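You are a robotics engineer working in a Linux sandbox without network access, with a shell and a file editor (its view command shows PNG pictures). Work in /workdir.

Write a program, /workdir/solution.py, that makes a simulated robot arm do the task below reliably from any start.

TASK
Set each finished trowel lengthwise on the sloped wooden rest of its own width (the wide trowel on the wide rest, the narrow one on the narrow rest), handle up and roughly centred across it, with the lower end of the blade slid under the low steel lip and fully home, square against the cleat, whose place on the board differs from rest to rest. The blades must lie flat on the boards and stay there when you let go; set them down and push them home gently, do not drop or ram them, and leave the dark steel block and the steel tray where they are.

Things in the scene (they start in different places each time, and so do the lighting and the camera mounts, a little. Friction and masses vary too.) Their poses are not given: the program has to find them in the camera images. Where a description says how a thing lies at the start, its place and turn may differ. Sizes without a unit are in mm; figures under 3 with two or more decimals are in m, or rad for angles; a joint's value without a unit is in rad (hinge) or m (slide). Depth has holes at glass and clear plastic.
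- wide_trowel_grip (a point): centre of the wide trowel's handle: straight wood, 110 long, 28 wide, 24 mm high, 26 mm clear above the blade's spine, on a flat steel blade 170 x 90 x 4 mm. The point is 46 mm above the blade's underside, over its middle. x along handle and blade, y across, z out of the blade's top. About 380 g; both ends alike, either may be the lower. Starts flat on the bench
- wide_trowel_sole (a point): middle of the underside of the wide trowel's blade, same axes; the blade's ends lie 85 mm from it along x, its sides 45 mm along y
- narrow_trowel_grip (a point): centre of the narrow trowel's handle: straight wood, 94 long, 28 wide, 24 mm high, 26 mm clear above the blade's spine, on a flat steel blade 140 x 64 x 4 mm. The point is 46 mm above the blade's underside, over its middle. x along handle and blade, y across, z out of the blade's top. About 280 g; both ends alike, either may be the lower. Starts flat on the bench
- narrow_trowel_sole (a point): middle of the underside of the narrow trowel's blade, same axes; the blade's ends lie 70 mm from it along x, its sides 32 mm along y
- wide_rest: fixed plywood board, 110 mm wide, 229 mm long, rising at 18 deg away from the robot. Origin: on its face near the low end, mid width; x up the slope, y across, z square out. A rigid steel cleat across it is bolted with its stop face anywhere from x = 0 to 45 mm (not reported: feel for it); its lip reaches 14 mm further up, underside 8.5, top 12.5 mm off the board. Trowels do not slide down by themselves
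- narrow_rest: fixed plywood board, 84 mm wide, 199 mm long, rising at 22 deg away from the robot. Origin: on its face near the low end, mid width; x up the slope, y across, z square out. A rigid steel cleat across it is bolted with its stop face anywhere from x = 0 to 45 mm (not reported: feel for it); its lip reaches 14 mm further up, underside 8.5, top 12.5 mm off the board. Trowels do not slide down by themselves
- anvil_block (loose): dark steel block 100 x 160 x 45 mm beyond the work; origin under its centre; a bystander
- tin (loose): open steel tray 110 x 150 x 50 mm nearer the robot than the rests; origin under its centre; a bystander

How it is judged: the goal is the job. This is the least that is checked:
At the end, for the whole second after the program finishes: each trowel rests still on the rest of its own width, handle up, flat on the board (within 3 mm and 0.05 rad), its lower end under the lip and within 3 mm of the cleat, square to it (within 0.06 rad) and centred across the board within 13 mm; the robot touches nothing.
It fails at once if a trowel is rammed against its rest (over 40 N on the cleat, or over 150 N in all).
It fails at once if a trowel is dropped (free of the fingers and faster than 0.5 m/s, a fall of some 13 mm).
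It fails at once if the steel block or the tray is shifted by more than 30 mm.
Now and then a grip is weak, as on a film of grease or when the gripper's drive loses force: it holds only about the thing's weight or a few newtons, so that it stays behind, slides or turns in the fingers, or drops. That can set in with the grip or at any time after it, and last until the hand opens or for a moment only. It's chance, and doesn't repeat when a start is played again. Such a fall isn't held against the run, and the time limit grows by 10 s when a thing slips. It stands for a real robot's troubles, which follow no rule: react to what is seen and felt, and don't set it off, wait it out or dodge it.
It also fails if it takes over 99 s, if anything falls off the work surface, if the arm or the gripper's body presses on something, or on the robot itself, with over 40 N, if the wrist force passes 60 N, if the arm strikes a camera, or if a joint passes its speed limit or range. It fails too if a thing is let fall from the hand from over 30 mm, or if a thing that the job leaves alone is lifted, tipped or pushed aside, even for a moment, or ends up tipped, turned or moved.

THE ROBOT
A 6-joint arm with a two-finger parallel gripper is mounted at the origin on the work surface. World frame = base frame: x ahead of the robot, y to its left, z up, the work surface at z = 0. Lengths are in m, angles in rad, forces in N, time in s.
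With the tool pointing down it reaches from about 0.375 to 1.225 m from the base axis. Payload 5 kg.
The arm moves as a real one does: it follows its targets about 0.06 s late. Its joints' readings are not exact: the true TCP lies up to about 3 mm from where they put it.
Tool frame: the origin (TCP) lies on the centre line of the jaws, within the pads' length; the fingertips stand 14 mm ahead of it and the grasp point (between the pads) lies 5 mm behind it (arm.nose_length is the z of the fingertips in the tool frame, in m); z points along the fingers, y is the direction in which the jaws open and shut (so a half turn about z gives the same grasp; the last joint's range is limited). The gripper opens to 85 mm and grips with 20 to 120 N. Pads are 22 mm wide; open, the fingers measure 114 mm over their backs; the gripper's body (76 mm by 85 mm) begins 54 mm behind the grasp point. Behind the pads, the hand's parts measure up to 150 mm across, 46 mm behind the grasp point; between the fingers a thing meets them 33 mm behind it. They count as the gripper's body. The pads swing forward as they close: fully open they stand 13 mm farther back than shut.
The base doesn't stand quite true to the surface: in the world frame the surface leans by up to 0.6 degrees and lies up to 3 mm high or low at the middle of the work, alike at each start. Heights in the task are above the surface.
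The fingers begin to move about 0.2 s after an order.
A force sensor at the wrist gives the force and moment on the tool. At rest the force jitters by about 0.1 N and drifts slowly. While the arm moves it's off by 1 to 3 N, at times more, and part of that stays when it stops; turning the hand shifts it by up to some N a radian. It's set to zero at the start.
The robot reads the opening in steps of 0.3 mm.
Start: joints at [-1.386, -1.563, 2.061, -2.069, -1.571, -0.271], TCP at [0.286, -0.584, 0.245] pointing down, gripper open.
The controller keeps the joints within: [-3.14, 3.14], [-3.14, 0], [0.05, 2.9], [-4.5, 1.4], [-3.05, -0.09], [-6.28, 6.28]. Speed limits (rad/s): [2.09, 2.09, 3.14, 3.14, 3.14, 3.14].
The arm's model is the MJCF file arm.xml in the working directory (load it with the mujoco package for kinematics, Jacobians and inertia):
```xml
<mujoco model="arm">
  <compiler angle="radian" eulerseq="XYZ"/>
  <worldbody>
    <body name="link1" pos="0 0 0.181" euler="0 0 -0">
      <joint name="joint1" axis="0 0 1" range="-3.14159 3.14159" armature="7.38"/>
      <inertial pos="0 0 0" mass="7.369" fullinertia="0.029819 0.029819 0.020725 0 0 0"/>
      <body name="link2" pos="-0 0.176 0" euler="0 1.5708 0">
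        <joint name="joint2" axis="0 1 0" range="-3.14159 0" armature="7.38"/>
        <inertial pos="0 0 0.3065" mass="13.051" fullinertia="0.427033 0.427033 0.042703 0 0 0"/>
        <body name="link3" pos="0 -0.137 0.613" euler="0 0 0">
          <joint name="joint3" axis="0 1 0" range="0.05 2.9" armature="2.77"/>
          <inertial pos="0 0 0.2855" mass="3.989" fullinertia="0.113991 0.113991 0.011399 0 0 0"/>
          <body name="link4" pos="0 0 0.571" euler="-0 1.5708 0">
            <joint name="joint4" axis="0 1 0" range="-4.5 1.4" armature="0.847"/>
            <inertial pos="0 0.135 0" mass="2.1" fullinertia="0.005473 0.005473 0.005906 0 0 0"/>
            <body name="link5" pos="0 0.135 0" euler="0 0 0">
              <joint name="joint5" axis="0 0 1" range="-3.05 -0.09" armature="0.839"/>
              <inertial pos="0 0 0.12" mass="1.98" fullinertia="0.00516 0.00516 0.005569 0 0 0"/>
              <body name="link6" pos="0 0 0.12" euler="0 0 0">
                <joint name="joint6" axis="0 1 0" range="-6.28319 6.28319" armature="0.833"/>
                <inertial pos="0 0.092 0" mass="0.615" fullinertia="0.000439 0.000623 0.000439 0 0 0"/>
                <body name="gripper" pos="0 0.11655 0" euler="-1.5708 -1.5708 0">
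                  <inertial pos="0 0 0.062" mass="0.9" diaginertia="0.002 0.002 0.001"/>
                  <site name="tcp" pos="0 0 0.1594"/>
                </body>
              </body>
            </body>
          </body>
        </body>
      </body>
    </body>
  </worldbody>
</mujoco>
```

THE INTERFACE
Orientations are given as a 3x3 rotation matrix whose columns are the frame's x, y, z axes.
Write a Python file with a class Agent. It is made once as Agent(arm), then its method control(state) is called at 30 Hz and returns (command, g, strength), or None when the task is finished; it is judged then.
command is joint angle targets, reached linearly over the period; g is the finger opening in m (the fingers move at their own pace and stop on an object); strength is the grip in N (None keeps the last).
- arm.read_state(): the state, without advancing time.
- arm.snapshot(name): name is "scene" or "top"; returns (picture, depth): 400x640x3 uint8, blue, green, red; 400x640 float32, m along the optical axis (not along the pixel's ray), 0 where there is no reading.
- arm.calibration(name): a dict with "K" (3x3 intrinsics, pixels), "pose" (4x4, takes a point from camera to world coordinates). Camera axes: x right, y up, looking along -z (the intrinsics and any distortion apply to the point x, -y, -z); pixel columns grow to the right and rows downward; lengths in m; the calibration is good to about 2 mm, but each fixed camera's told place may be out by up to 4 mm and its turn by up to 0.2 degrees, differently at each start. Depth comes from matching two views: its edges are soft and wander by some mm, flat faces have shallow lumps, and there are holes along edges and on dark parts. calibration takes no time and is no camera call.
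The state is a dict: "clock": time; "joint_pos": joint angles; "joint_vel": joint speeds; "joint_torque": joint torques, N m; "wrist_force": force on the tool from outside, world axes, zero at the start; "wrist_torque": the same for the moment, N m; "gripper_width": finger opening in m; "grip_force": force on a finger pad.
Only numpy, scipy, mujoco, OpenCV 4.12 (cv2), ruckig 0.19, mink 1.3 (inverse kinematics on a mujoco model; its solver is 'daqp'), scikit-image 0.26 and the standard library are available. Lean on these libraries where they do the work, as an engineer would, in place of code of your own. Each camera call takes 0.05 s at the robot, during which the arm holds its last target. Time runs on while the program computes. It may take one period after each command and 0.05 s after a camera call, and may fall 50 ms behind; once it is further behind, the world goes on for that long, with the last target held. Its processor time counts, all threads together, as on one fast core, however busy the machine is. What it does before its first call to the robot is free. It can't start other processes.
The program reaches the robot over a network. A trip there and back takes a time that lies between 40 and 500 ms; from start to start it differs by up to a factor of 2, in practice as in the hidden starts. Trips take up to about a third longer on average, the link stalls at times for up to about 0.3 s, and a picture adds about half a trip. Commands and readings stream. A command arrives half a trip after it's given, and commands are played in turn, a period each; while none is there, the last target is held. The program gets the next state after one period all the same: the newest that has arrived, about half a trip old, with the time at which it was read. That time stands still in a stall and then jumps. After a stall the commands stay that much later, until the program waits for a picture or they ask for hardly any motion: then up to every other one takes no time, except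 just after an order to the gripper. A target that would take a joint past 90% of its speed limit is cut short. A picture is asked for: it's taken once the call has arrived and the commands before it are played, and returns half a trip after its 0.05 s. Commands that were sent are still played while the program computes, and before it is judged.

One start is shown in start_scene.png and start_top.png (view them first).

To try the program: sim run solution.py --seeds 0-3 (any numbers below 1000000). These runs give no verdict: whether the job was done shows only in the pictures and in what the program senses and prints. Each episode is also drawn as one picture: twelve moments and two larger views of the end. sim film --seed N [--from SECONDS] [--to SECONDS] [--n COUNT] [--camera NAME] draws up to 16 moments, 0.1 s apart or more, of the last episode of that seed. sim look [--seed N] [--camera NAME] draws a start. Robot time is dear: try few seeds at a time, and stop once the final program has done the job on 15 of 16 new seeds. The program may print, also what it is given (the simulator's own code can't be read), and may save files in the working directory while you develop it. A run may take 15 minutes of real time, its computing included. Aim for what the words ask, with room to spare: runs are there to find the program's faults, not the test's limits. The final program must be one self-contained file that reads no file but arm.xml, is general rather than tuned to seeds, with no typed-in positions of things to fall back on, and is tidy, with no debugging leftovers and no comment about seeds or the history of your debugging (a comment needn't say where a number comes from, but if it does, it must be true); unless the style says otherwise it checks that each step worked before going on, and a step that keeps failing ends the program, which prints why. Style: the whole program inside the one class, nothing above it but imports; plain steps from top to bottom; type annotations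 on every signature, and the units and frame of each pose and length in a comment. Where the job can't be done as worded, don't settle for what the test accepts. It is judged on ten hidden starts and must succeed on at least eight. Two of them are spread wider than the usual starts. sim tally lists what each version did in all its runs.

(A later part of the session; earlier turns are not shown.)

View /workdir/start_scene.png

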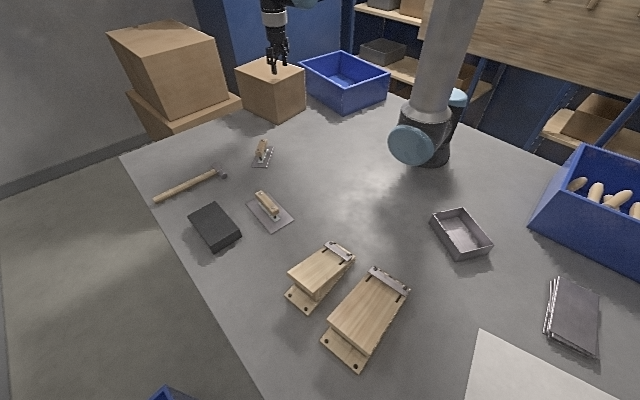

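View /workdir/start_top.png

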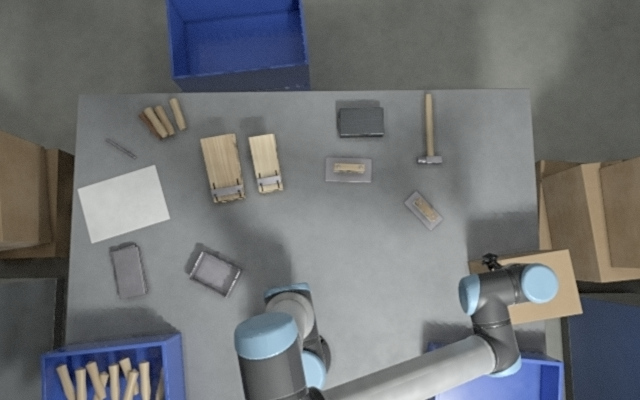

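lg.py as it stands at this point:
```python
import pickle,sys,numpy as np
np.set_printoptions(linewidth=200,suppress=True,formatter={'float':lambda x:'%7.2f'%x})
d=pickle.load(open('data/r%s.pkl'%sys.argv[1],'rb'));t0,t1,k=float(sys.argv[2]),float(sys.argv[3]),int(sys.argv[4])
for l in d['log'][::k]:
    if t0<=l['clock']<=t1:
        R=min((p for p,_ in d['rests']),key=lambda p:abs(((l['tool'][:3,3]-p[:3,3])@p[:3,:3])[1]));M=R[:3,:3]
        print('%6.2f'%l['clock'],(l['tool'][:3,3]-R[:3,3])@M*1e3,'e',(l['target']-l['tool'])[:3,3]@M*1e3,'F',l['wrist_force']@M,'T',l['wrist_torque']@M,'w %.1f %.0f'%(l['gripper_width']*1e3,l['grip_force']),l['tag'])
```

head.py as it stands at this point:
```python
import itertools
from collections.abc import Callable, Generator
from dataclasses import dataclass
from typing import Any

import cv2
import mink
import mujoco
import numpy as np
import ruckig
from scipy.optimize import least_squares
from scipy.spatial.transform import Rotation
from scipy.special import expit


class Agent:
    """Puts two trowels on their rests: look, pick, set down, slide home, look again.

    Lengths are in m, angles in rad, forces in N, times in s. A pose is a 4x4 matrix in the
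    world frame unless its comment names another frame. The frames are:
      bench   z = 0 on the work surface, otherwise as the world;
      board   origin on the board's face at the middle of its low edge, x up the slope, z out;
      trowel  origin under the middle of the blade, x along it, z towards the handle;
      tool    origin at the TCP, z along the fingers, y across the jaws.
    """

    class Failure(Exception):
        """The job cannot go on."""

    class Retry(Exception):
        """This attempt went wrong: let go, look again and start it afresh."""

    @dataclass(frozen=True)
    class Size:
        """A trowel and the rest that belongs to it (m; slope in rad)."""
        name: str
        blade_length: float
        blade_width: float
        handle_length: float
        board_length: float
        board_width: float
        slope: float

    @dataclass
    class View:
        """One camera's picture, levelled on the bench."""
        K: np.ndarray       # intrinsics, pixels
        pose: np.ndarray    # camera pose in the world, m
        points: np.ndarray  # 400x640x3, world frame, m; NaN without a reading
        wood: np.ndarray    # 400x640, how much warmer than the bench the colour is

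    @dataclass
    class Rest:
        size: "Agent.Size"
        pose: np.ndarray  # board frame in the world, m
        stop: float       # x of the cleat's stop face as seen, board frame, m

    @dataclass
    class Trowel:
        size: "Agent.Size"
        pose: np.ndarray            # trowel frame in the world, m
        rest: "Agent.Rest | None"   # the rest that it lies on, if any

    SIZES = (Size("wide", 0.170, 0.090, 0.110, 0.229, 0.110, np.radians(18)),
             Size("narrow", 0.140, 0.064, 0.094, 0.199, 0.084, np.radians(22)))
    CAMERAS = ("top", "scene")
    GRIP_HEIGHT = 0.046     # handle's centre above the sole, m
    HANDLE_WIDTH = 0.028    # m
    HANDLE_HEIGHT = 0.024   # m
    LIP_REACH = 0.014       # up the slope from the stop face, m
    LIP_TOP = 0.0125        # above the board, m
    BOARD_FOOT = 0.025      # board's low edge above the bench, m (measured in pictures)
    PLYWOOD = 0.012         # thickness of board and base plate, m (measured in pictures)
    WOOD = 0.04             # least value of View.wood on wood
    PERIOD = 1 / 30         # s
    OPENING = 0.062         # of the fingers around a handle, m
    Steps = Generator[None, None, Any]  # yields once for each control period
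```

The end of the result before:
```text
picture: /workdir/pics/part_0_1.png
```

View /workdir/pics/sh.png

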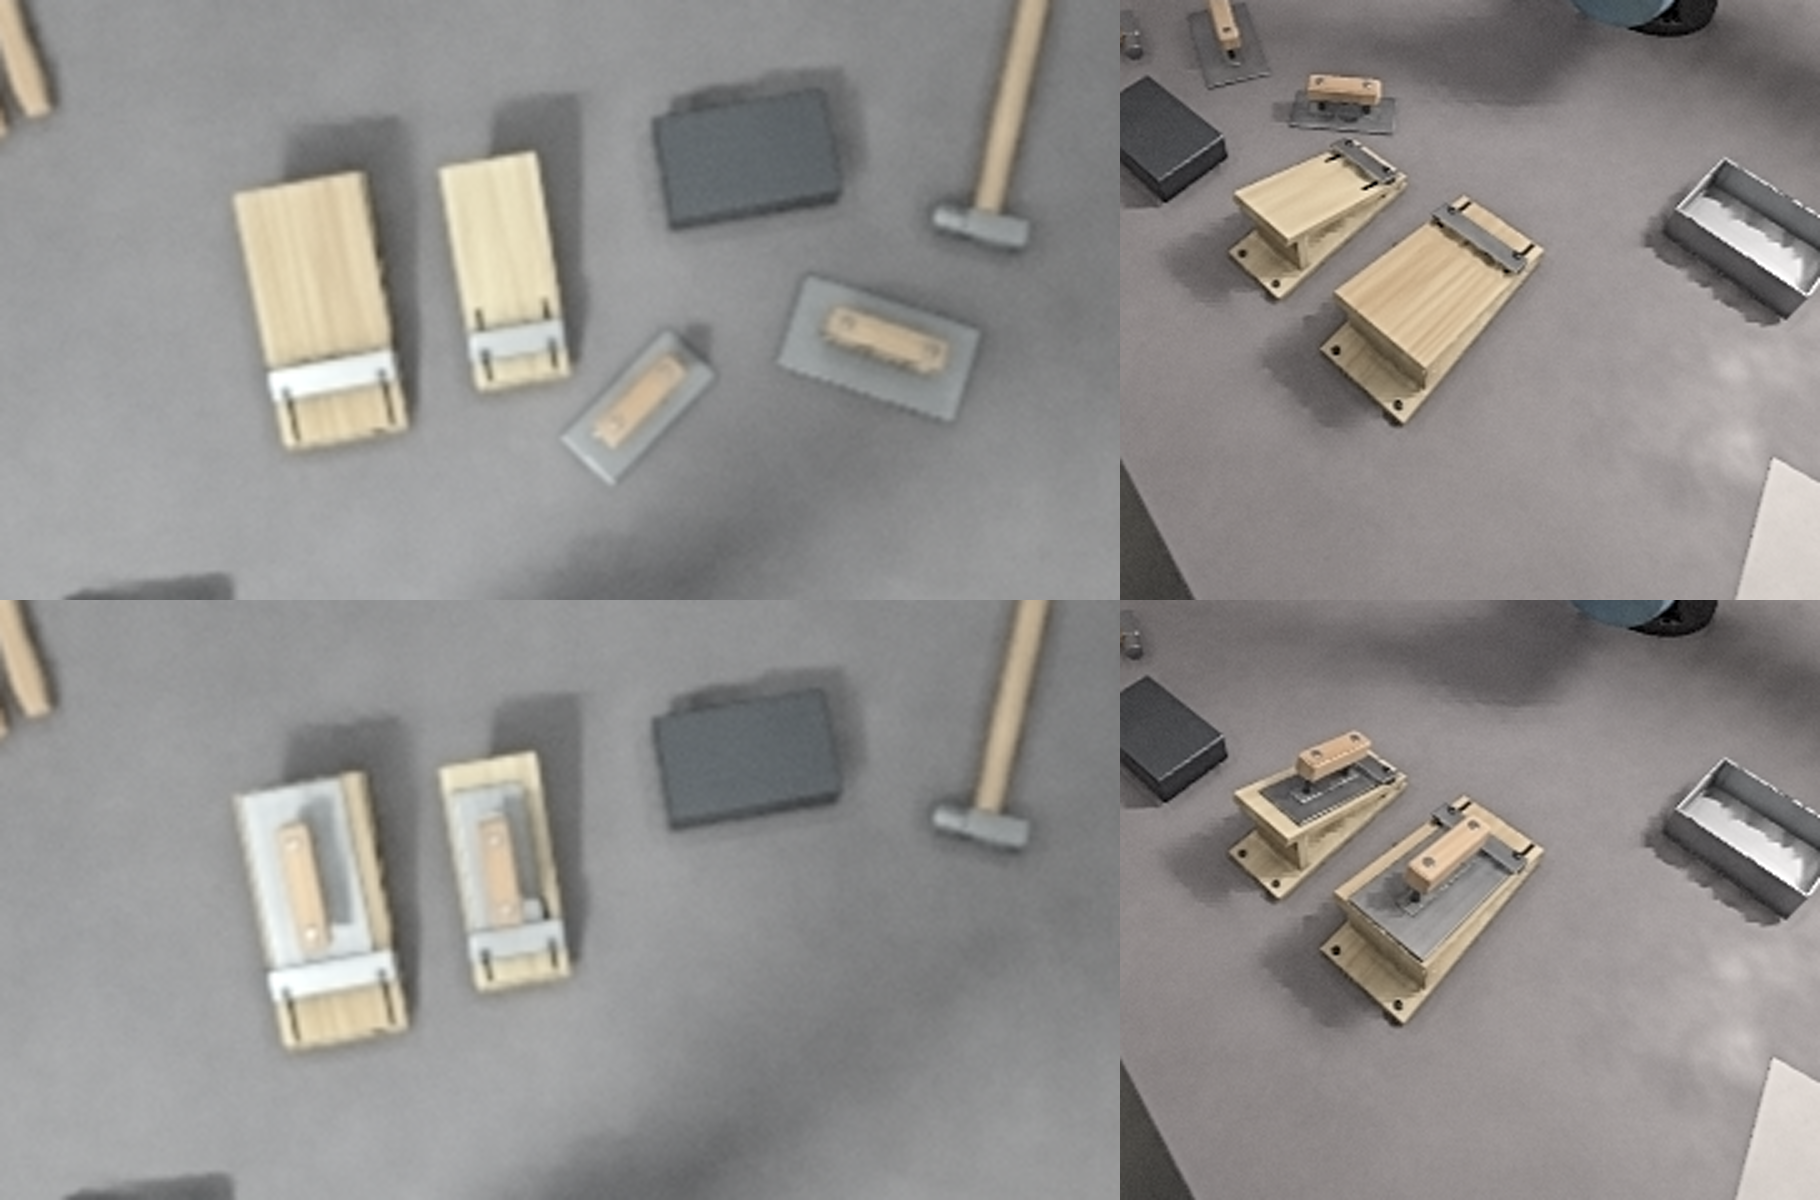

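```bash
cd /workdir; sim film --seed 1 --from 14.5 --to 16.4 --n 16 --camera scene; python3 lg.py 1799222487412857660 14.8 16.4 1;  python3 lg.py 1799222487412857660 31 39 4
```

View /workdir/pics/part_0_1.png

```text
picture: /workdir/pics/part_1_1.png
 14.82 [ 169.45   -0.03   40.88] e [  -0.48    0.03   -0.71] F [ -11.63    1.32   27.38] T [  -0.16    3.29   -0.04] w 27.2 65 open
 14.85 [ 169.45   -0.03   40.87] e [  -0.48    0.03   -0.71] F [ -11.61    1.44   27.48] T [  -0.18    3.30   -0.05] w 27.2 65 open
 14.88 [ 169.46   -0.03   40.88] e [  -0.48    0.03   -0.72] F [ -11.52    1.44   27.36] T [  -0.17    3.31   -0.06] w 27.2 65 open
 14.92 [ 169.39   -0.02   40.76] e [  -0.41    0.02   -0.59] F [  -1.82    0.64   -0.36] T [  -0.05    0.67   -0.02] w 29.8 0 open
 14.95 [ 169.17    0.01   40.49] e [  -0.19   -0.01   -0.32] F [  -2.06    0.66    0.12] T [  -0.01    0.67   -0.01] w 34.4 0 open
 14.98 [ 169.06    0.01   40.34] e [  -0.08   -0.01   -0.17] F [  -1.75    0.84    0.39] T [  -0.01    0.67   -0.01] w 39.0 0 open
 15.02 [ 169.02    0.01   40.27] e [  -0.04   -0.01   -0.10] F [  -1.81    0.55    0.29] T [   0.00    0.66   -0.01] w 39.9 0 open
 15.05 [ 168.99   -0.00   40.22] e [  -0.01    0.00   -0.05] F [  -1.82    0.90    0.24] T [  -0.01    0.65   -0.01] w 39.9 0 open
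 15.08 [ 168.99    0.00   40.20] e [  -0.01   -0.00   -0.03] F [  -1.76    0.68    0.32] T [  -0.02    0.65   -0.00] w 39.9 0 open
 15.12 [ 168.98   -0.00   40.18] e [  -0.00    0.00   -0.02] F [  -1.91    0.85    0.33] T [  -0.01    0.64    0.00] w 39.9 0 open
 15.15 [ 168.98   -0.00   40.18] e [  -0.01    0.00   -0.01] F [  -1.87    0.70    0.18] T [  -0.02    0.66    0.01] w 39.9 0 open
 15.18 [ 168.97   -0.00   40.17] e [   0.01    0.00   -0.00] F [  -1.77    0.73    0.23] T [  -0.02    0.65    0.01] w 39.9 0 open
 15.22 [ 168.98    0.00   40.17] e [   0.00   -0.00   -0.00] F [  -1.85    0.84    0.27] T [  -0.02    0.64   -0.00] w 39.9 0 open
 15.25 [ 168.98   -0.00   40.17] e [  -0.00    0.00   -0.00] F [  -1.79    0.82    0.17] T [  -0.01    0.66    0.00] w 39.9 0 open
 15.28 [ 168.98   -0.00   40.17] e [  -0.00    0.00   -0.00] F [  -1.83    0.64    0.18] T [  -0.01    0.65    0.01] w 39.9 0 open
 15.32 [ 168.97   -0.00   40.16] e [   0.01    0.00    0.00] F [  -1.69    0.83    0.21] T [  -0.02    0.65    0.01] w 39.9 0 open
 15.35 [ 168.98    0.00   40.17] e [  -0.00   -0.00   -0.00] F [  -1.68    0.78    0.35] T [  -0.01    0.65   -0.01] w 39.9 0 open
 15.38 [ 168.99    0.00   40.17] e [  -0.01   -0.00   -0.01] F [  -1.68    0.69    0.29] T [  -0.03    0.64    0.00] w 39.9 0 open
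 15.42 [ 168.98    0.00   40.17] e [   0.00   -0.00    0.00] F [  -1.72    0.70    0.25] T [  -0.02    0.65   -0.02] w 39.9 0 open
 15.45 [ 168.98    0.00   40.17] e [  -0.00   -0.00   -0.00] F [  -1.74    0.62    0.26] T [  -0.02    0.64   -0.01] w 39.9 0 open
 15.48 [ 168.98   -0.00   40.16] e [  -0.00    0.00    0.00] F [  -1.75    0.72    0.23] T [  -0.02    0.65   -0.01] w 39.9 0 open
 15.52 [ 168.98    0.00   40.17] e [  -0.00   -0.00   -0.00] F [  -1.69    0.76    0.20] T [  -0.02    0.64   -0.01] w 39.9 0 open
 15.55 [ 168.98    0.00   40.16] e [   0.00   -0.00    0.00] F [  -1.76    0.69    0.24] T [  -0.02    0.65    0.01] w 39.9 0 open
 15.58 [ 168.98   -0.00   40.17] e [  -0.00    0.00   -0.00] F [  -1.86    0.59    0.31] T [  -0.02    0.65    0.01] w 39.9 0 open
 15.62 [ 168.99    0.00   40.17] e [  -0.01   -0.00   -0.00] F [  -1.70    0.73    0.26] T [  -0.01    0.64   -0.01] w 39.9 0 open
 15.65 [ 168.98    0.00   40.16] e [  -0.00   -0.00    0.00] F [  -1.73    0.74    0.21] T [  -0.03    0.65    0.01] w 39.9 0 open
 15.68 [ 168.98    0.00   40.17] e [  -0.00   -0.00   -0.00] F [  -1.77    0.81    0.26] T [  -0.02    0.64   -0.01] w 39.9 0 open
 15.72 [ 168.99    0.00   40.17] e [  -0.01   -0.00   -0.00] F [  -1.66    0.74    0.18] T [  -0.03    0.64    0.00] w 39.9 0 regrip
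 15.75 [ 168.98   -0.00   40.17] e [  -0.00    0.00   -0.00] F [  -1.87    0.79    0.24] T [   0.01    0.65    0.02] w 39.9 0 regrip
 15.78 [ 168.98   -0.00   40.16] e [  -0.00    0.00    0.00] F [  -1.91    0.72    0.22] T [  -0.02    0.65    0.01] w 39.9 0 regrip
 15.82 [ 168.98    0.00   40.17] e [   0.00   -0.00   -0.00] F [  -1.71    0.70    0.21] T [  -0.02    0.65   -0.01] w 39.9 0 regrip
 15.85 [ 168.98   -0.00   40.17] e [   0.00    0.00    0.00] F [  -1.67    0.80    0.36] T [  -0.01    0.66    0.00] w 39.9 0 regrip
 15.88 [ 168.98    0.00   40.17] e [  -0.00   -0.00   -0.00] F [  -1.80    0.73    0.28] T [  -0.01    0.66    0.01] w 39.9 0 regrip
 15.92 [ 168.98   -0.00   40.17] e [  -0.00    0.00   -0.00] F [  -1.68    0.83    0.29] T [  -0.02    0.66   -0.01] w 39.9 0 regrip
 15.95 [ 168.98   -0.00   40.17] e [  -0.00    0.00   -0.00] F [  -1.80    0.70    0.28] T [  -0.02    0.64    0.01] w 39.9 0 regrip
 15.98 [ 168.97   -0.00   40.16] e [   0.00    0.00    0.00] F [  -1.76    0.78    0.30] T [  -0.02    0.64   -0.00] w 39.9 0 regrip
 16.02 [ 168.98    0.01   40.17] e [  -0.00   -0.01   -0.00] F [  -1.67    0.73    0.26] T [  -0.00    0.65   -0.00] w 39.9 0 regrip
 16.05 [ 168.98   -0.00   40.17] e [  -0.00    0.00   -0.00] F [  -1.72    0.78    0.27] T [  -0.02    0.66   -0.00] w 39.9 0 regrip
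 16.08 [ 168.97    0.00   40.16] e [   0.01   -0.00    0.01] F [  -1.72    0.71    0.23] T [  -0.02    0.64   -0.00] w 39.9 0 regrip
 16.12 [ 168.98    0.00   40.17] e [  -0.00   -0.00   -0.00] F [  -1.81    0.77    0.12] T [  -0.02    0.65   -0.00] w 37.6 0 regrip
 16.15 [ 168.98   -0.00   40.17] e [  -0.00    0.00    0.00] F [  -1.61    0.79    0.15] T [  -0.03    0.65    0.02] w 32.9 0 regrip
 16.18 [ 168.98   -0.00   40.17] e [   0.00    0.00    0.00] F [  -2.76   -2.47    4.40] T [  -1.27    0.74   -0.06] w 28.0 4 regrip
 16.22 [ 169.08   -0.03   40.27] e [  -0.11    0.03   -0.10] F [  -2.40    2.00    3.91] T [   0.14    0.80   -0.02] w 27.7 30 regrip
 16.25 [ 169.08   -0.02   40.27] e [  -0.10    0.02   -0.10] F [  -2.45    1.04    2.83] T [  -0.14    0.83   -0.03] w 27.7 30 regrip
 16.28 [ 169.08   -0.02   40.26] e [  -0.10    0.02   -0.09] F [  -2.33    0.99    2.74] T [  -0.15    0.81   -0.01] w 27.7 30 regrip
 16.32 [ 169.08   -0.02   40.26] e [  -0.10    0.02   -0.10] F [  -2.28    1.17    2.88] T [  -0.14    0.80   -0.02] w 27.7 30 regrip
 16.35 [ 169.08   -0.02   40.27] e [  -0.10    0.02   -0.10] F [  -2.38    1.06    2.88] T [  -0.15    0.81    0.00] w 27.7 30 regrip
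 16.38 [ 169.08   -0.01   40.26] e [  -0.10    0.01   -0.10] F [  -2.29    1.06    2.88] T [  -0.14    0.81   -0.01] w 27.7 30 regrip
 31.02 [ 134.48    0.10   47.28] e [   0.32   -0.10   -1.11] F [  -2.93    0.72   -2.48] T [  -0.02    1.13    0.01] w 27.2 60 down
 31.15 [ 134.47    0.10   46.61] e [   0.33   -0.10   -1.11] F [  -2.92    0.89   -2.50] T [  -0.01    1.13    0.00] w 27.2 60 down
 31.28 [ 134.47    0.10   45.94] e [   0.33   -0.10   -1.11] F [  -2.82    0.70   -2.33] T [  -0.02    1.13    0.00] w 27.2 60 down
 31.42 [ 134.47    0.10   45.28] e [   0.33   -0.10   -1.12] F [  -2.76    0.69   -2.21] T [  -0.02    1.13    0.00] w 27.2 60 down
 31.55 [ 134.47    0.10   44.61] e [   0.33   -0.10   -1.11] F [  -2.87    0.70   -2.31] T [  -0.02    1.12    0.02] w 27.2 60 down
 31.68 [ 134.47    0.09   43.95] e [   0.32   -0.09   -1.11] F [  -3.00    0.68   -2.39] T [  -0.02    1.13   -0.00] w 27.2 60 down
 31.82 [ 134.48    0.09   43.28] e [   0.32   -0.09   -1.12] F [  -3.06    0.77   -2.13] T [  -0.02    1.11    0.01] w 27.2 60 down
 31.95 [ 134.47    0.10   42.61] e [   0.33   -0.10   -1.11] F [  -3.07    0.86   -2.33] T [  -0.01    1.14   -0.00] w 27.2 60 down
 32.08 [ 134.47    0.09   41.95] e [   0.32   -0.09   -1.12] F [  -3.02    0.79   -2.54] T [  -0.01    1.13   -0.00] w 27.2 60 down
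 32.22 [ 134.52    0.09   41.34] e [   0.28   -0.09   -1.00] F [  -5.80    2.68    8.53] T [   0.27    1.87   -0.04] w 27.2 61 hold
 32.35 [ 134.93   -0.03   41.14] e [  -0.13    0.03   -0.80] F [ -11.64    5.00   29.98] T [   0.52    3.56   -0.10] w 27.2 64 hold
 32.48 [ 135.25   -0.15   41.08] e [  -0.45    0.15   -0.75] F [ -14.59    5.12   39.29] T [   0.66    4.40   -0.06] w 27.2 65 hold
 32.62 [ 135.25   -0.15   41.09] e [  -0.45    0.15   -0.76] F [ -14.00    4.98   37.32] T [   0.61    4.22   -0.07] w 27.2 65 hold
 32.75 [ 135.26   -0.16   41.10] e [  -0.46    0.16   -0.77] F [ -13.98    4.84   37.30] T [   0.61    4.20   -0.06] w 27.2 65 hold
 32.88 [ 135.25   -0.16   41.10] e [  -0.45    0.16   -0.76] F [ -13.90    4.93   37.37] T [   0.62    4.21   -0.07] w 27.2 65 hold
 33.02 [ 135.26   -0.15   41.09] e [  -0.46    0.15   -0.76] F [ -13.84    4.79   37.40] T [   0.61    4.20   -0.06] w 27.2 65 hold
 33.15 [ 135.25   -0.16   41.09] e [  -0.45    0.16   -0.76] F [ -13.85    4.87   37.41] T [   0.61    4.22   -0.08] w 27.2 65 hold
 33.28 [ 135.25   -0.15   41.09] e [  -0.45    0.15   -0.76] F [ -13.88    4.90   37.22] T [   0.61    4.21   -0.06] w 27.2 65 open
 33.42 [ 135.24   -0.15   41.09] e [  -0.45    0.15   -0.76] F [ -13.92    4.92   37.32] T [   0.60    4.21   -0.07] w 27.2 65 open
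 33.55 [ 135.25   -0.15   41.10] e [  -0.46    0.15   -0.76] F [ -13.80    5.04   37.32] T [   0.61    4.22   -0.07] w 27.2 65 open
 33.68 [ 134.90   -0.01   40.53] e [  -0.10    0.01   -0.20] F [  -1.80    0.82    0.58] T [  -0.01    0.81   -0.01] w 39.0 0 open
 33.82 [ 134.81   -0.00   40.36] e [  -0.01    0.00   -0.02] F [  -1.75    0.78    0.38] T [  -0.01    0.79   -0.00] w 39.9 0 open
 33.95 [ 134.80   -0.00   40.33] e [  -0.00    0.00    0.00] F [  -1.84    0.67    0.46] T [  -0.01    0.78    0.00] w 39.9 0 open
 34.08 [ 134.79   -0.00   40.33] e [   0.00    0.00    0.00] F [  -1.92    0.77    0.37] T [  -0.02    0.78    0.00] w 39.9 0 open
 34.22 [ 134.80    0.00   40.33] e [  -0.00   -0.00   -0.00] F [  -1.88    0.68    0.39] T [  -0.03    0.78    0.00] w 39.9 0 open
 34.35 [ 134.79    0.00   40.33] e [   0.00   -0.00    0.00] F [  -1.75    0.61    0.34] T [  -0.01    0.79   -0.01] w 39.9 0 open
 34.48 [ 134.80    0.00   40.33] e [   0.00   -0.00    0.01] F [  -1.82    0.68    0.42] T [  -0.03    0.80    0.00] w 39.9 0 regrip
 34.62 [ 134.80    0.00   40.33] e [  -0.00   -0.00   -0.00] F [  -1.83    0.86    0.52] T [  -0.01    0.78    0.00] w 39.9 0 regrip
 34.75 [ 134.79    0.00   40.33] e [   0.01   -0.00    0.00] F [  -1.80    0.77    0.42] T [  -0.02    0.79    0.00] w 39.9 0 regrip
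 34.88 [ 134.82   -0.04   40.35] e [  -0.02    0.04   -0.02] F [  -1.34   -1.48    2.13] T [  -0.35    0.58   -0.02] w 28.0 2 regrip
 35.02 [ 134.92   -0.06   40.46] e [  -0.12    0.06   -0.12] F [  -2.74    1.04    4.76] T [  -0.10    1.09   -0.03] w 27.7 30 regrip
 35.15 [ 134.91   -0.06   40.45] e [  -0.12    0.06   -0.12] F [  -2.74    1.01    4.71] T [  -0.09    1.08   -0.04] w 27.7 30 regrip
 35.28 [ 134.92   -0.06   40.46] e [  -0.12    0.06   -0.13] F [  -2.85    1.03    4.80] T [  -0.10    1.07   -0.04] w 27.7 30 regrip
 35.42 [ 134.92   -0.06   40.46] e [  -0.12    0.06   -0.12] F [  -2.92    1.11    4.86] T [  -0.10    1.08   -0.04] w 27.7 30 regrip
 35.55 [ 134.91   -0.06   40.46] e [  -0.11    0.06   -0.12] F [  -2.96    1.03    4.86] T [  -0.11    1.07   -0.05] w 27.7 30 regrip
 35.68 [ 134.91   -0.06   40.46] e [  -0.92    0.06   -0.12] F [  -2.93    1.06    4.94] T [  -0.11    1.08   -0.03] w 27.7 30 slide
 35.82 [ 134.92   -0.07   40.46] e [  -1.99    0.07   -0.13] F [  -2.80    0.99    4.62] T [  -0.10    1.04   -0.04] w 27.7 30 slide
 35.95 [ 134.57   -0.21   40.62] e [  -2.71    0.21   -0.29] F [   4.17    0.20    1.50] T [  -0.22   -0.87   -0.10] w 27.7 30 slide
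 36.08 [ 134.23   -0.35   40.95] e [  -2.63    0.35   -0.61] F [   9.21    0.97    2.54] T [   0.03   -2.30   -0.26] w 27.7 30 hold2
 36.22 [ 133.90   -0.46   41.28] e [  -2.30    0.46   -0.95] F [  14.02    2.21    3.83] T [   0.36   -3.72   -0.40] w 27.7 30 hold2
 36.35 [ 133.87   -0.48   41.38] e [  -2.27    0.48   -1.05] F [  13.73    2.42    3.56] T [   0.40   -3.65   -0.41] w 27.7 30 hold2
 36.48 [ 133.87   -0.48   41.37] e [  -2.27    0.48   -1.04] F [  13.72    2.44    3.49] T [   0.40   -3.64   -0.40] w 27.7 30 hold2
 36.62 [ 133.88   -0.49   41.38] e [  -2.28    0.49   -1.04] F [  13.64    2.37    3.56] T [   0.40   -3.64   -0.40] w 27.7 30 hold2
 36.75 [ 133.87   -0.48   41.37] e [  -2.28    0.48   -1.04] F [  13.77    2.31    3.60] T [   0.38   -3.63   -0.40] w 27.7 30 hold2
 36.88 [ 133.88   -0.49   41.38] e [  -2.28    0.49   -1.04] F [  13.69    2.33    3.57] T [   0.40   -3.64   -0.41] w 27.7 30 hold2
 37.02 [ 133.88   -0.48   41.38] e [  -2.28    0.48   -1.04] F [  13.77    2.30    3.53] T [   0.40   -3.64   -0.40] w 27.7 30 open2
 37.15 [ 133.87   -0.48   41.37] e [  -2.27    0.48   -1.04] F [  13.83    2.35    3.50] T [   0.39   -3.63   -0.41] w 27.7 30 open2
 37.28 [ 133.88   -0.48   41.38] e [  -2.28    0.48   -1.04] F [  13.63    2.33    3.63] T [   0.39   -3.64   -0.40] w 27.7 30 open2
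 37.42 [ 133.52   -0.47   41.23] e [  -1.92    0.47   -0.90] F [  -1.63    1.02    0.64] T [  -0.04    0.87    0.00] w 30.1 0 open2
 37.55 [ 131.64   -0.01   40.37] e [  -0.04    0.01   -0.03] F [  -1.71    0.79    0.49] T [  -0.02    0.79    0.00] w 49.4 0 open2
 37.68 [ 131.60    0.00   40.34] e [  -0.00   -0.00   -0.01] F [  -1.67    0.71    0.39] T [  -0.00    0.78   -0.00] w 61.8 0 open2
 37.82 [ 131.60    0.00   40.34] e [  -0.00   -0.00   -0.00] F [  -1.75    0.74    0.36] T [  -0.02    0.80   -0.00] w 62.1 0 open2
 37.95 [ 131.60   -0.00   40.33] e [   0.00    0.00    0.00] F [  -1.69    0.74    0.49] T [  -0.01    0.78   -0.01] w 62.1 0 open2
 38.08 [ 131.60   -0.00   40.34] e [  -0.01    0.00   -0.00] F [  -1.64    0.71    0.42] T [  -0.01    0.79    0.01] w 62.1 0 open2
 38.22 [ 131.60   -0.00   40.34] e [  -0.01    0.00    0.04] F [  -1.81    0.76    0.47] T [  -0.02    0.79    0.00] w 62.1 0 away
 38.35 [ 131.61   -0.01   40.34] e [  -0.01    0.01    5.54] F [  -1.68    0.70    0.44] T [  -0.01    0.79    0.00] w 62.1 0 away
 38.48 [ 131.56    0.01   40.48] e [   0.04   -0.01   25.53] F [  -1.52    0.77    0.04] T [  -0.02    0.77   -0.01] w 62.1 0 away
 38.62 [ 131.31    0.03   46.54] e [   0.29   -0.03   45.25] F [  -1.39    0.82   -1.49] T [   0.00    0.78   -0.00] w 62.1 0 away
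 38.75 [ 131.33    0.03   66.88] e [   0.27   -0.03   49.45] F [  -1.49    0.53    0.28] T [  -0.02    0.78   -0.01] w 62.1 0 away
 38.88 [ 131.59   -0.00   92.90] e [   0.01    0.00   36.22] F [  -2.46    0.84   -0.66] T [  -0.01    0.78    0.01] w 62.1 0 away
```

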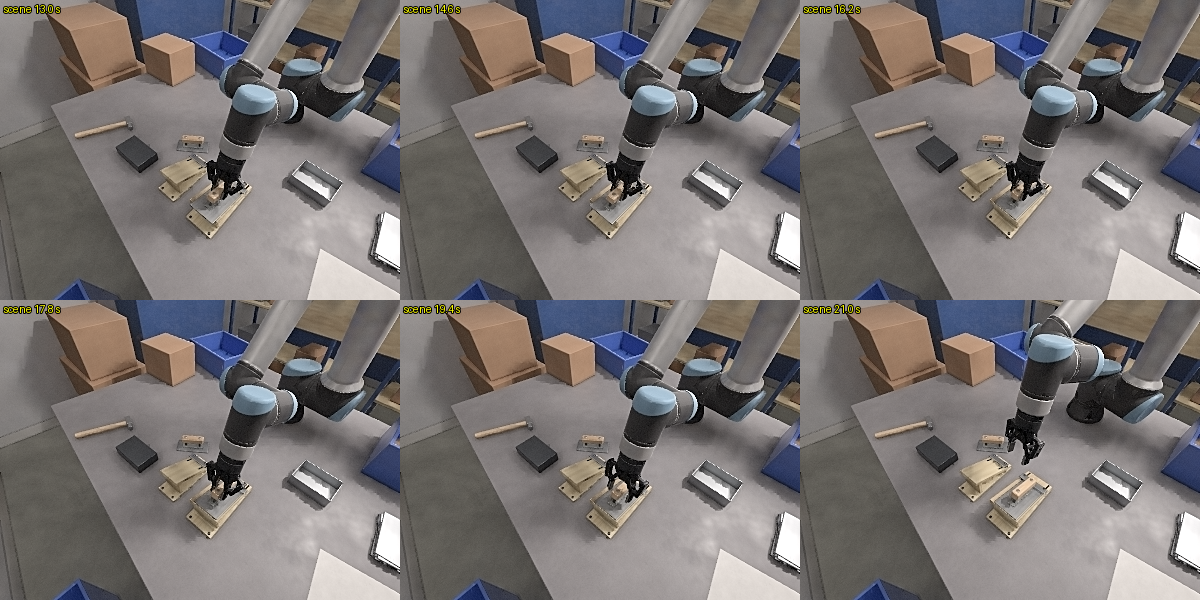

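View /workdir/pics/part_1_1.png

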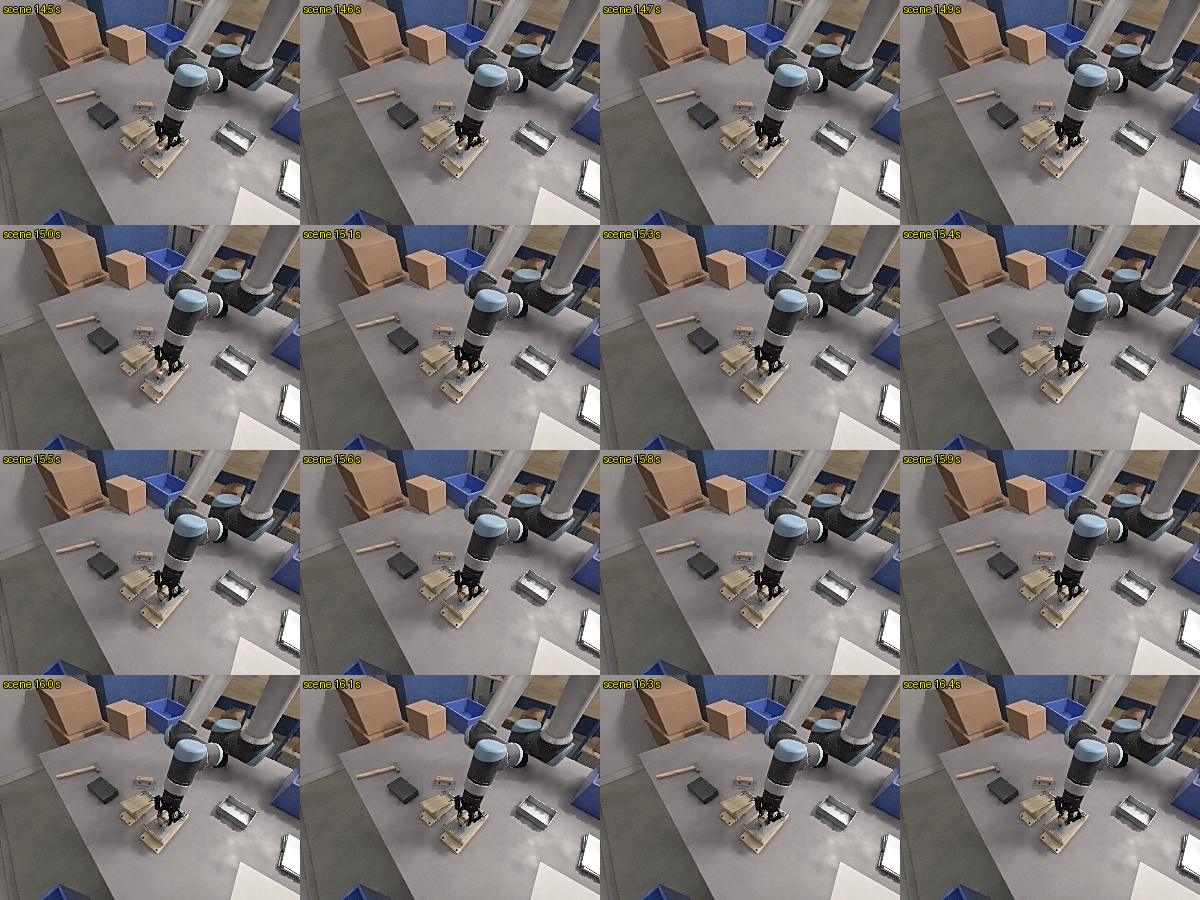

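```bash
cd /workdir; cat > job.py <<'E'

    def __init__(self, arm: Any) -> None:
        self.arm = arm
        model = mujoco.MjModel.from_xml_path("arm.xml")
        self.commanded = mink.Configuration(model)
        self.measured = mink.Configuration(model)
        self.task = mink.FrameTask("tcp", "site", position_cost=1.0, orientation_cost=1.0)
        self.limits = [mink.ConfigurationLimit(model)]
        self.cameras: list[tuple[np.ndarray, np.ndarray]] = []  # intrinsics and world pose (m)
        self.bench = np.eye(4)   # bench frame in the world, m
        self.rests: list[Agent.Rest] = []
        self.drift = 0.0         # where a trowel lands less where it is aimed, board y, m
        self.state: dict[str, Any] = {}
        self.tool = np.eye(4)    # tool pose as last read, world frame, m
        self.target = np.eye(4)  # tool pose as last commanded, world frame, m
        self.opening = self.OPENING     # m
        self.strength = self.FIRM_GRIP  # N
        self.steps = self.job()

    def control(self, state: dict[str, Any]) -> tuple[np.ndarray, float, float] | None:
        self.state = state
        self.measured.update(state["joint_pos"])
        self.tool = self.measured.get_transform_frame_to_world("tcp", "site").as_matrix()
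        try:
            next(self.steps)
        except StopIteration:
            return None
        except self.Failure as reason:
            print(f"Giving up: {reason}.")
            return None
        return self.commanded.q, self.opening, self.strength

    # ------------------------------------------------------------------ the job

    def job(self) -> Steps:
        self.commanded.update(self.state["joint_pos"])
        self.target = self.tool
        lookout = self.tool  # the arm starts clear of both cameras' view of the work
        views = self.look()
        self.rests = self.find_rests(views)
        trowels = self.find_trowels(views)
        pushed_home: set[Agent.Size] = set()
        attempts = dict.fromkeys(self.SIZES, 0)
        while waiting := [pair for pair in zip(trowels, self.rests)
                          if not (pair[0].size in pushed_home and self.looks_home(*pair))]:
            # A trowel that has fallen on a rest goes first, else the one for the farther rest.
            trowel, rest = max(waiting, key=lambda pair: (pair[0].rest not in (None, pair[1]), pair[1].pose[1, 3]))
            name = trowel.size.name
            attempts[trowel.size] += 1
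            if attempts[trowel.size] > self.ATTEMPTS:
                raise self.Failure(f"the {name} trowel is not home after {self.ATTEMPTS} attempts")
            pushed_home.discard(trowel.size)
            try:
                yield from self.pick(trowel)
                yield from self.carry(rest, views[0])
                yield from self.set_down(rest)
                yield from self.push_home(rest)
                pushed_home.add(trowel.size)
            except self.Retry as reason:
                print(f"{self.state['clock']:.1f} s, {name} trowel: {reason}.")
            yield from self.let_go()
            yield from self.move(lookout)
            yield from self.settle()
            views = self.look()
            trowels = self.find_trowels(views)
            if trowel.size in pushed_home:
                _, across, _ = self.seating(trowels[self.SIZES.index(trowel.size)], rest)
                self.drift += float(np.clip(across, -0.015, 0.015))
        for trowel, rest in zip(trowels, self.rests):
            gap, across, turn = self.seating(trowel, rest)
            print(f"The {trowel.size.name} trowel was felt home and is seen {gap * 1000:.1f} mm from the cleat, "
                  f"{across * 1000:.1f} mm off centre, {turn:.3f} rad from square.")

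    def seating(self, trowel: Trowel, rest: Rest) -> tuple[float, float, float]:
        """Gap to the cleat (m), offset across (m) and turn (rad) of a trowel, board frame."""
        pose = np.linalg.inv(rest.pose) @ trowel.pose
        return (pose[0, 3] - trowel.size.blade_length / 2 - rest.stop, pose[1, 3],
                np.arctan(pose[1, 0] / pose[0, 0]))

    def looks_home(self, trowel: Trowel, rest: Rest) -> bool:
        """Whether the picture bears out that a trowel is home; the lip would hold it 14 mm short."""
        gap, across, turn = self.seating(trowel, rest)
        return trowel.rest is rest and abs(gap) < 0.009 and abs(across) < 0.010 and abs(turn) < 0.05

    def pick(self, trowel: Trowel) -> Steps:
        """Take a trowel by the middle of its handle and lift it clear."""
        grasp = self.tool_for(trowel.pose)
        above = grasp @ self.frame(z=-0.07)
        yield from self.move(self.raised(above, self.TRAVEL_HEIGHT))
        yield from self.move(grasp, speed=0.2) if not trowel.rest else self.move(above)
        yield from self.move(grasp, speed=0.15)
        yield from self.settle()
        self.opening, self.strength = 0.0, self.FIRM_GRIP
        yield from self.wait_for(lambda: self.state["grip_force"] > 0.7 * self.strength
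                                 or self.state["gripper_width"] < 0.02, 1.5)
        yield from self.wait(0.15)
        if abs(self.state["gripper_width"] - self.HANDLE_WIDTH) > 0.004:
            raise self.Retry("the fingers did not close on the handle")
        if self.state["grip_force"] < 0.5 * self.strength:
            raise self.Retry("the grip has no force")
        if trowel.rest:  # its lower end may be under the lip
            gap, _, _ = self.seating(trowel, trowel.rest)
            if -0.009 < gap < 0.03:
                yield from self.move(self.shifted(trowel.rest, up=0.0015), speed=0.02)
                yield from self.move(self.shifted(trowel.rest, along=0.03 - gap), speed=0.04)
        yield from self.move(self.target @ self.frame(z=-0.045), speed=0.1)
        yield from self.settle()
        self.check_hold()

    def carry(self, rest: Rest, view: View) -> Steps:
        """Bring the trowel over its board, no higher than the things on the way call for."""
        hover = self.tool_for(self.landing(rest, 0.05))
        start, way = self.target[:2, 3], (hover - self.target)[:2, 3]  # world frame, m
        points = view.points[self.in_reach(view.points) & (view.points[..., 2] < 0.18)]
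        share = np.clip((points[:, :2] - start) @ way / (way @ way + 1e-9), 0, 1)
        near = np.linalg.norm(points[:, :2] - start - share[:, None] * way, axis=1) < 0.11
        height = np.percentile(points[near, 2], 99.5) + 0.04 + self.GRIP_HEIGHT  # of the TCP, world, m
        yield from self.move(self.raised(self.target, height), speed=0.25)
        self.check_hold()
        yield from self.move(self.raised(hover, height + 0.015))
        self.check_hold()
        yield from self.move(hover, speed=0.2)

    def landing(self, rest: Rest, height: float) -> np.ndarray:
        """World pose (m) of a trowel at a height (board z, m) on its way down to the board.

        The last part slants down the slope: the arm gives more that way, so it lands softer.
        """
        lower_end = rest.stop + self.LIP_REACH + 0.018 + 2 * np.clip(height, -0.005, 0.005)
        return rest.pose @ self.frame(lower_end + rest.size.blade_length / 2, -self.drift, height)

    def set_down(self, rest: Rest) -> Steps:
        """Lower the trowel until it lies flat on the board, short of the lip."""
        def lowered(height: float) -> np.ndarray:
            return self.tool_for(self.landing(rest, height))

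        down = -rest.pose[:3, 2]
        self.strength = self.LIGHT_GRIP  # lets a trowel that has turned in the fingers turn back
        yield from self.move(lowered(0.035), speed=0.1)
        yield from self.settle()
        self.check_hold()
        free = self.state["wrist_force"]  # world frame, N
        sag = (self.tool - self.target)[:3, 3] @ down  # of the arm under the trowel, m
        early = yield from self.feel(lambda way: lowered(0.035 - way), down, 0.030, free, 5.0, 0.025, 0.008)
        if early:
            yield from self.settle()
        else:
            yield from self.settle()
        height = 0.035 - (self.target - lowered(0.035))[:3, 3] @ down  # board frame, m
        landed = yield from self.feel(lambda way: lowered(height - way), down, height + 0.008, free, 9.0, 0.004, 0.0012)
        yield from self.settle()
        if not landed:
            raise self.Retry("the board was not felt")
        print('landed', early, self.local(rest.pose, self.tool[:3,3]).round(4), (self.state['wrist_force']-free)@rest.pose[:3,:3])  #DBG
        pressed = (self.target - self.tool)[:3, 3] @ down + sag  # how far the arm is sprung, m
        yield from self.move(self.shifted(rest, up=pressed + self.SKIM), speed=0.02)
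        yield from self.settle()

    def push_home(self, rest: Rest) -> Steps:
        """Slide the trowel down the slope, under the lip, until the cleat is felt."""
        def gap() -> float:
            """From the blade's lower end to where the cleat was seen, board x, m."""
            sole = self.tool @ self.frame(z=self.GRIP_HEIGHT - self.PADS_BEHIND)
            return self.local(rest.pose, sole[:3, 3])[0] - rest.size.blade_length / 2 - rest.stop

        start, downhill = self.target, -rest.pose[:3, 0]
        free = self.state["wrist_force"]  # world frame, N
        stopped = yield from self.feel(lambda way: self.frame(*(way * downhill)) @ start, downhill,
                                       gap() + 0.010, free, 6.0, 0.010, 0.0025)
        yield from self.settle()
        print('home', stopped, round(gap(),4), (self.state['wrist_force']-free)@rest.pose[:3,:3])  #DBG
        self.check_hold()
        if not stopped:
            raise self.Retry("the cleat was not felt")
        if gap() > 0.010:
            raise self.Retry("it stopped short of the cleat")
        pressed = (self.target - self.tool)[:3, 3] @ downhill  # how far the arm is sprung, m
        yield from self.move(self.shifted(rest, along=0.7 * pressed, up=-self.SKIM), speed=0.02)
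        yield from self.settle()

    def let_go(self) -> Steps:
        """Open the fingers and draw the hand back and up."""
        self.opening = self.OPENING
        if not (yield from self.wait_for(lambda: self.state["gripper_width"] > self.OPENING - 0.01, 3.0)):
            raise self.Failure("the fingers do not open")
        yield from self.move(self.target @ self.frame(z=-0.05), speed=0.2)
        yield from self.move(self.raised(self.target, self.TRAVEL_HEIGHT))

    def check_hold(self) -> None:
        if self.state["gripper_width"] < self.HANDLE_WIDTH - 0.008:
            raise self.Retry("it slipped out of the fingers")

    # ------------------------------------------------------------------ moving

    def tool_for(self, trowel: np.ndarray) -> np.ndarray:
        """World tool pose (m) on the handle of a trowel pose, the way round that is nearer."""
        poses = [trowel @ self.frame(z=self.GRIP_HEIGHT - self.PADS_BEHIND, yaw=yaw, roll=np.pi)
                 for yaw in (0, np.pi)]
        return max(poses, key=lambda pose: pose[:3, 0] @ self.target[:3, 0])

    def raised(self, pose: np.ndarray, height: float) -> np.ndarray:
        """A world pose lifted straight up to at least a height (world z, m)."""
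        return self.frame(z=max(0.0, height - pose[2, 3])) @ pose

    def shifted(self, rest: Rest, along: float = 0.0, up: float = 0.0) -> np.ndarray:
        """The commanded tool pose moved along a board's x and z (m)."""
        return self.frame(*(rest.pose[:3, :3] @ (along, 0, up))) @ self.target

    def command(self, pose: np.ndarray) -> None:
        """Make a tool pose (world frame, m) close to the last one the arm's target."""
        self.task.set_target(mink.SE3.from_matrix(pose))
        for _ in range(2):
            step = mink.solve_ik(self.commanded, [self.task], 1.0, "daqp", damping=1e-8, limits=self.limits)
            self.commanded.integrate_inplace(step, 1.0)
        if np.linalg.norm(self.task.compute_error(self.commanded)) > 0.005:
            raise self.Failure(f"the arm cannot reach {pose[:3, 3].round(3)}")
        self.target = pose

    def wait(self, duration: float) -> Steps:
        for _ in range(round(duration / self.PERIOD)):
            yield

    def wait_for(self, condition: Callable[[], bool], timeout: float) -> Steps:
        """Hold still until a condition is met; returns False after the timeout (s)."""
        for _ in range(round(timeout / self.PERIOD)):
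            if condition():
                return True
            yield
        return False

    def settle(self) -> Steps:
        """Wait until the readings, which come late, show the arm at rest at its target."""
        def arrived() -> bool:
            return (np.linalg.norm((self.tool - self.target)[:3, 3]) < 0.004
                    and np.abs(self.state["joint_vel"]).max() < 0.003)

        yield from self.wait(0.3)
        if not (yield from self.wait_for(arrived, 2.0)):
            raise self.Failure("the arm does not reach its target")

    def move(self, goal: np.ndarray, speed: float = 0.45) -> Steps:
        """Take the tool straight to a pose (world frame, m) at up to a speed (m/s)."""
        start = self.target
        turn = Rotation.from_matrix(start[:3, :3].T @ goal[:3, :3]).magnitude()
        length = max(np.linalg.norm((goal - start)[:3, 3]), 0.4 * turn)  # m; a radian counts as 0.4 m
        if length < 1e-5:
            return
        request, profile = ruckig.InputParameter(1), ruckig.Trajectory(1)
        request.target_position = [length]
        request.max_velocity, request.max_acceleration, request.max_jerk = [speed], [1.0], [8.0]
        ruckig.Ruckig(1).calculate(request, profile)
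        count = int(np.ceil(profile.duration / self.PERIOD))
        for step in range(1, count + 1):
            way = profile.at_time(profile.duration * step / count)[0][0]
            self.command(self.between(start, goal, way / length))
            yield

    def feel(self, path: Callable[[float], np.ndarray], direction: np.ndarray, reach: float,
             free: np.ndarray, force: float, speed: float, lead: float) -> Steps:
        """Advance until something resists; returns whether it did within the reach (m).

        path gives the world tool pose for a way gone (m) along a world direction; free is the
        wrist force (world, N) without contact and force (N) the resistance to stop at. The target
        is never more than the lead (m) ahead of the reading, which bounds the contact force
        however late the link is.
        """
        origin, way, idle = self.tool[:3, 3], 0.0, 0.0
        while idle < 0.8:
            if (free - self.state["wrist_force"]) @ direction > force:
                return True
            gone = (self.tool[:3, 3] - origin) @ direction
            if gone > reach - 0.1 * lead:
                return False
            step = max(0.0, min(speed * self.PERIOD, gone + lead - way, reach - way))
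            idle = idle + self.PERIOD if step < 0.1 * speed * self.PERIOD else 0.0
            way += step
            self.command(path(way))
            yield
        return way < reach - 1e-6
E
python3 - <<'E'
s=open('head.py').read()
s=s.replace('''    Steps =''','''    PADS_BEHIND = 0.005     # from the TCP back to the point between the pads, m
    TRAVEL_HEIGHT = 0.20    # of the empty hand's TCP, world z, m: clears a trowel on a rest
    SKIM = 0.0006           # of the sole above the board while it slides, m
    FIRM_GRIP, LIGHT_GRIP = 50.0, 20.0  # N
    ATTEMPTS = 4            # for each trowel
    Steps =''').replace("    @dataclass\n    class Rest","    @dataclass(eq=False)\n    class Rest")
open('head.py','w').write(s)
E
cat head.py job.py see.py dbg.py > dev.py
# experiment: grasp deliberately pitched, as if the trowel had turned in the fingers
sed 's/grasp = self.tool_for(trowel.pose)/grasp = self.tool_for(trowel.pose) @ self.frame(pitch=0.2 if trowel.size.name=="wide" else -0.2)/' dev.py > exp.py
sim run dev.py --seeds 2-3; sim run exp.py --seeds 4
```

```text
seed 2: ran (50.93 s, 1.07 s of it while the program computed)
  peaks (forces smoothed over 0.04 s; joint_speed as a share of its limit): {'wrist_N': 15.66, 'joint_speed': 0.56}
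  printed:
    [406, 219, 234, 54] [0.357, 0.379, 0.088, 0.057, 0.054, 0.084, 1.147, 0.29] (2, 1)
    landed False [0.121  0.0002 0.0414] [2.72390238 0.11783397 8.84563456]
    home True 0.0006 [ 6.29604108 -1.70399846  3.82390324]
    [370, 209, 237, 64] [0.349, 0.372, 0.226, 0.124, 0.054, 0.084, 0.386, 0.337] (2, 1)
    landed False [ 0.1312 -0.0063  0.0422] [ 5.80222265  1.0848009  19.41916681]
    home True 0.0041 [12.33328999 -1.05207414  1.0547279 ]
    [429, 253, 263, 76] [0.351, 0.365, 0.235, 0.13, 0.118, 0.426, 0.34, 0.343] (2, 1)
    The wide trowel was felt home and is seen 4.1 mm from the cleat, -0.7 mm off centre, 0.007 rad from square.
    The narrow trowel was felt home and is seen 4.1 mm from the cleat, 6.3 mm off centre, 0.036 rad from square.
    log 1799222712001678793
seed 3: ran (49.72 s, 1.18 s of it while the program computed)
  peaks (forces smoothed over 0.04 s; joint_speed as a share of its limit): {'wrist_N': 19.13, 'joint_speed': 0.52}
  printed:
    [54, 376, 242, 222, 74] [0.406, 0.405, 0.32, 0.331, 0.073, 0.094, 0.072, 0.067, 0.249, 0.249] (2, 3)
    landed False [0.164  0.     0.0429] [ 5.05468391 -0.22633235 16.461319  ]
    home True 0.0003 [12.1174471  -1.83586948  0.34737493]
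    [363, 267, 195, 80, 59] [0.319, 0.33, 0.098, 0.329, 0.072, 0.068, 0.282, 0.285, 1.07, 0.26] (1, 2)
    landed False [ 0.1317 -0.0017  0.0425] [ 6.11700466  2.07896791 21.09080811]
    home True 0.0013 [11.7403779   2.10804633  1.40688385]
    [414, 256, 239, 83, 64] [0.316, 0.327, 0.102, 0.331, 0.281, 0.12, 0.303, 0.306, 1.05, 0.268] (1, 2)
    The wide trowel was felt home and is seen 2.4 mm from the cleat, 1.7 mm off centre, 0.008 rad from square.
    The narrow trowel was felt home and is seen 2.4 mm from the cleat, -0.7 mm off centre, 0.019 rad from square.
    log 1799222712001712343
seed 2 drawn, picture: /workdir/pics/film_16_2.png
seed 3 drawn, picture: /workdir/pics/film_16_3.png
2 run
seed 4: ran (45.62 s, 1.0 s of it while the program computed)
  peaks (forces smoothed over 0.04 s; joint_speed as a share of its limit): {'wrist_N': 13.93, 'joint_speed': 0.61}
  printed:
    [373, 207, 228, 79] [0.31, 0.306, 0.079, 0.043, 0.045, 0.074, 0.302, 0.293] (2, 1)
    landed True [1.467e-01 1.000e-04 4.650e-02] [ 3.67365642 -0.49015932 13.84632593]
    home True -0.0038 [11.96099862 -1.29407659 -0.55792547]
    [409, 215, 243, 73] [0.312, 0.308, 0.23, 0.094, 0.045, 0.074, 0.487, 0.421] (2, 1)
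    landed True [ 0.1475 -0.0002  0.0513] [ 2.47236043  0.3489297  11.29656554]
    home True -0.002 [12.39183613  2.78025924  1.31392868]
    [353, 222, 232] [0.302, 0.3, 0.234, 0.094, 0.092, 0.379] (2, 1)
    The wide trowel was felt home and is seen 1.1 mm from the cleat, 0.5 mm off centre, 0.004 rad from square.
    The narrow trowel was felt home and is seen 2.3 mm from the cleat, 0.2 mm off centre, 0.008 rad from square.
    log 1799222754300736623
seed 4 drawn, picture: /workdir/pics/film_17_4.png
1 run
```

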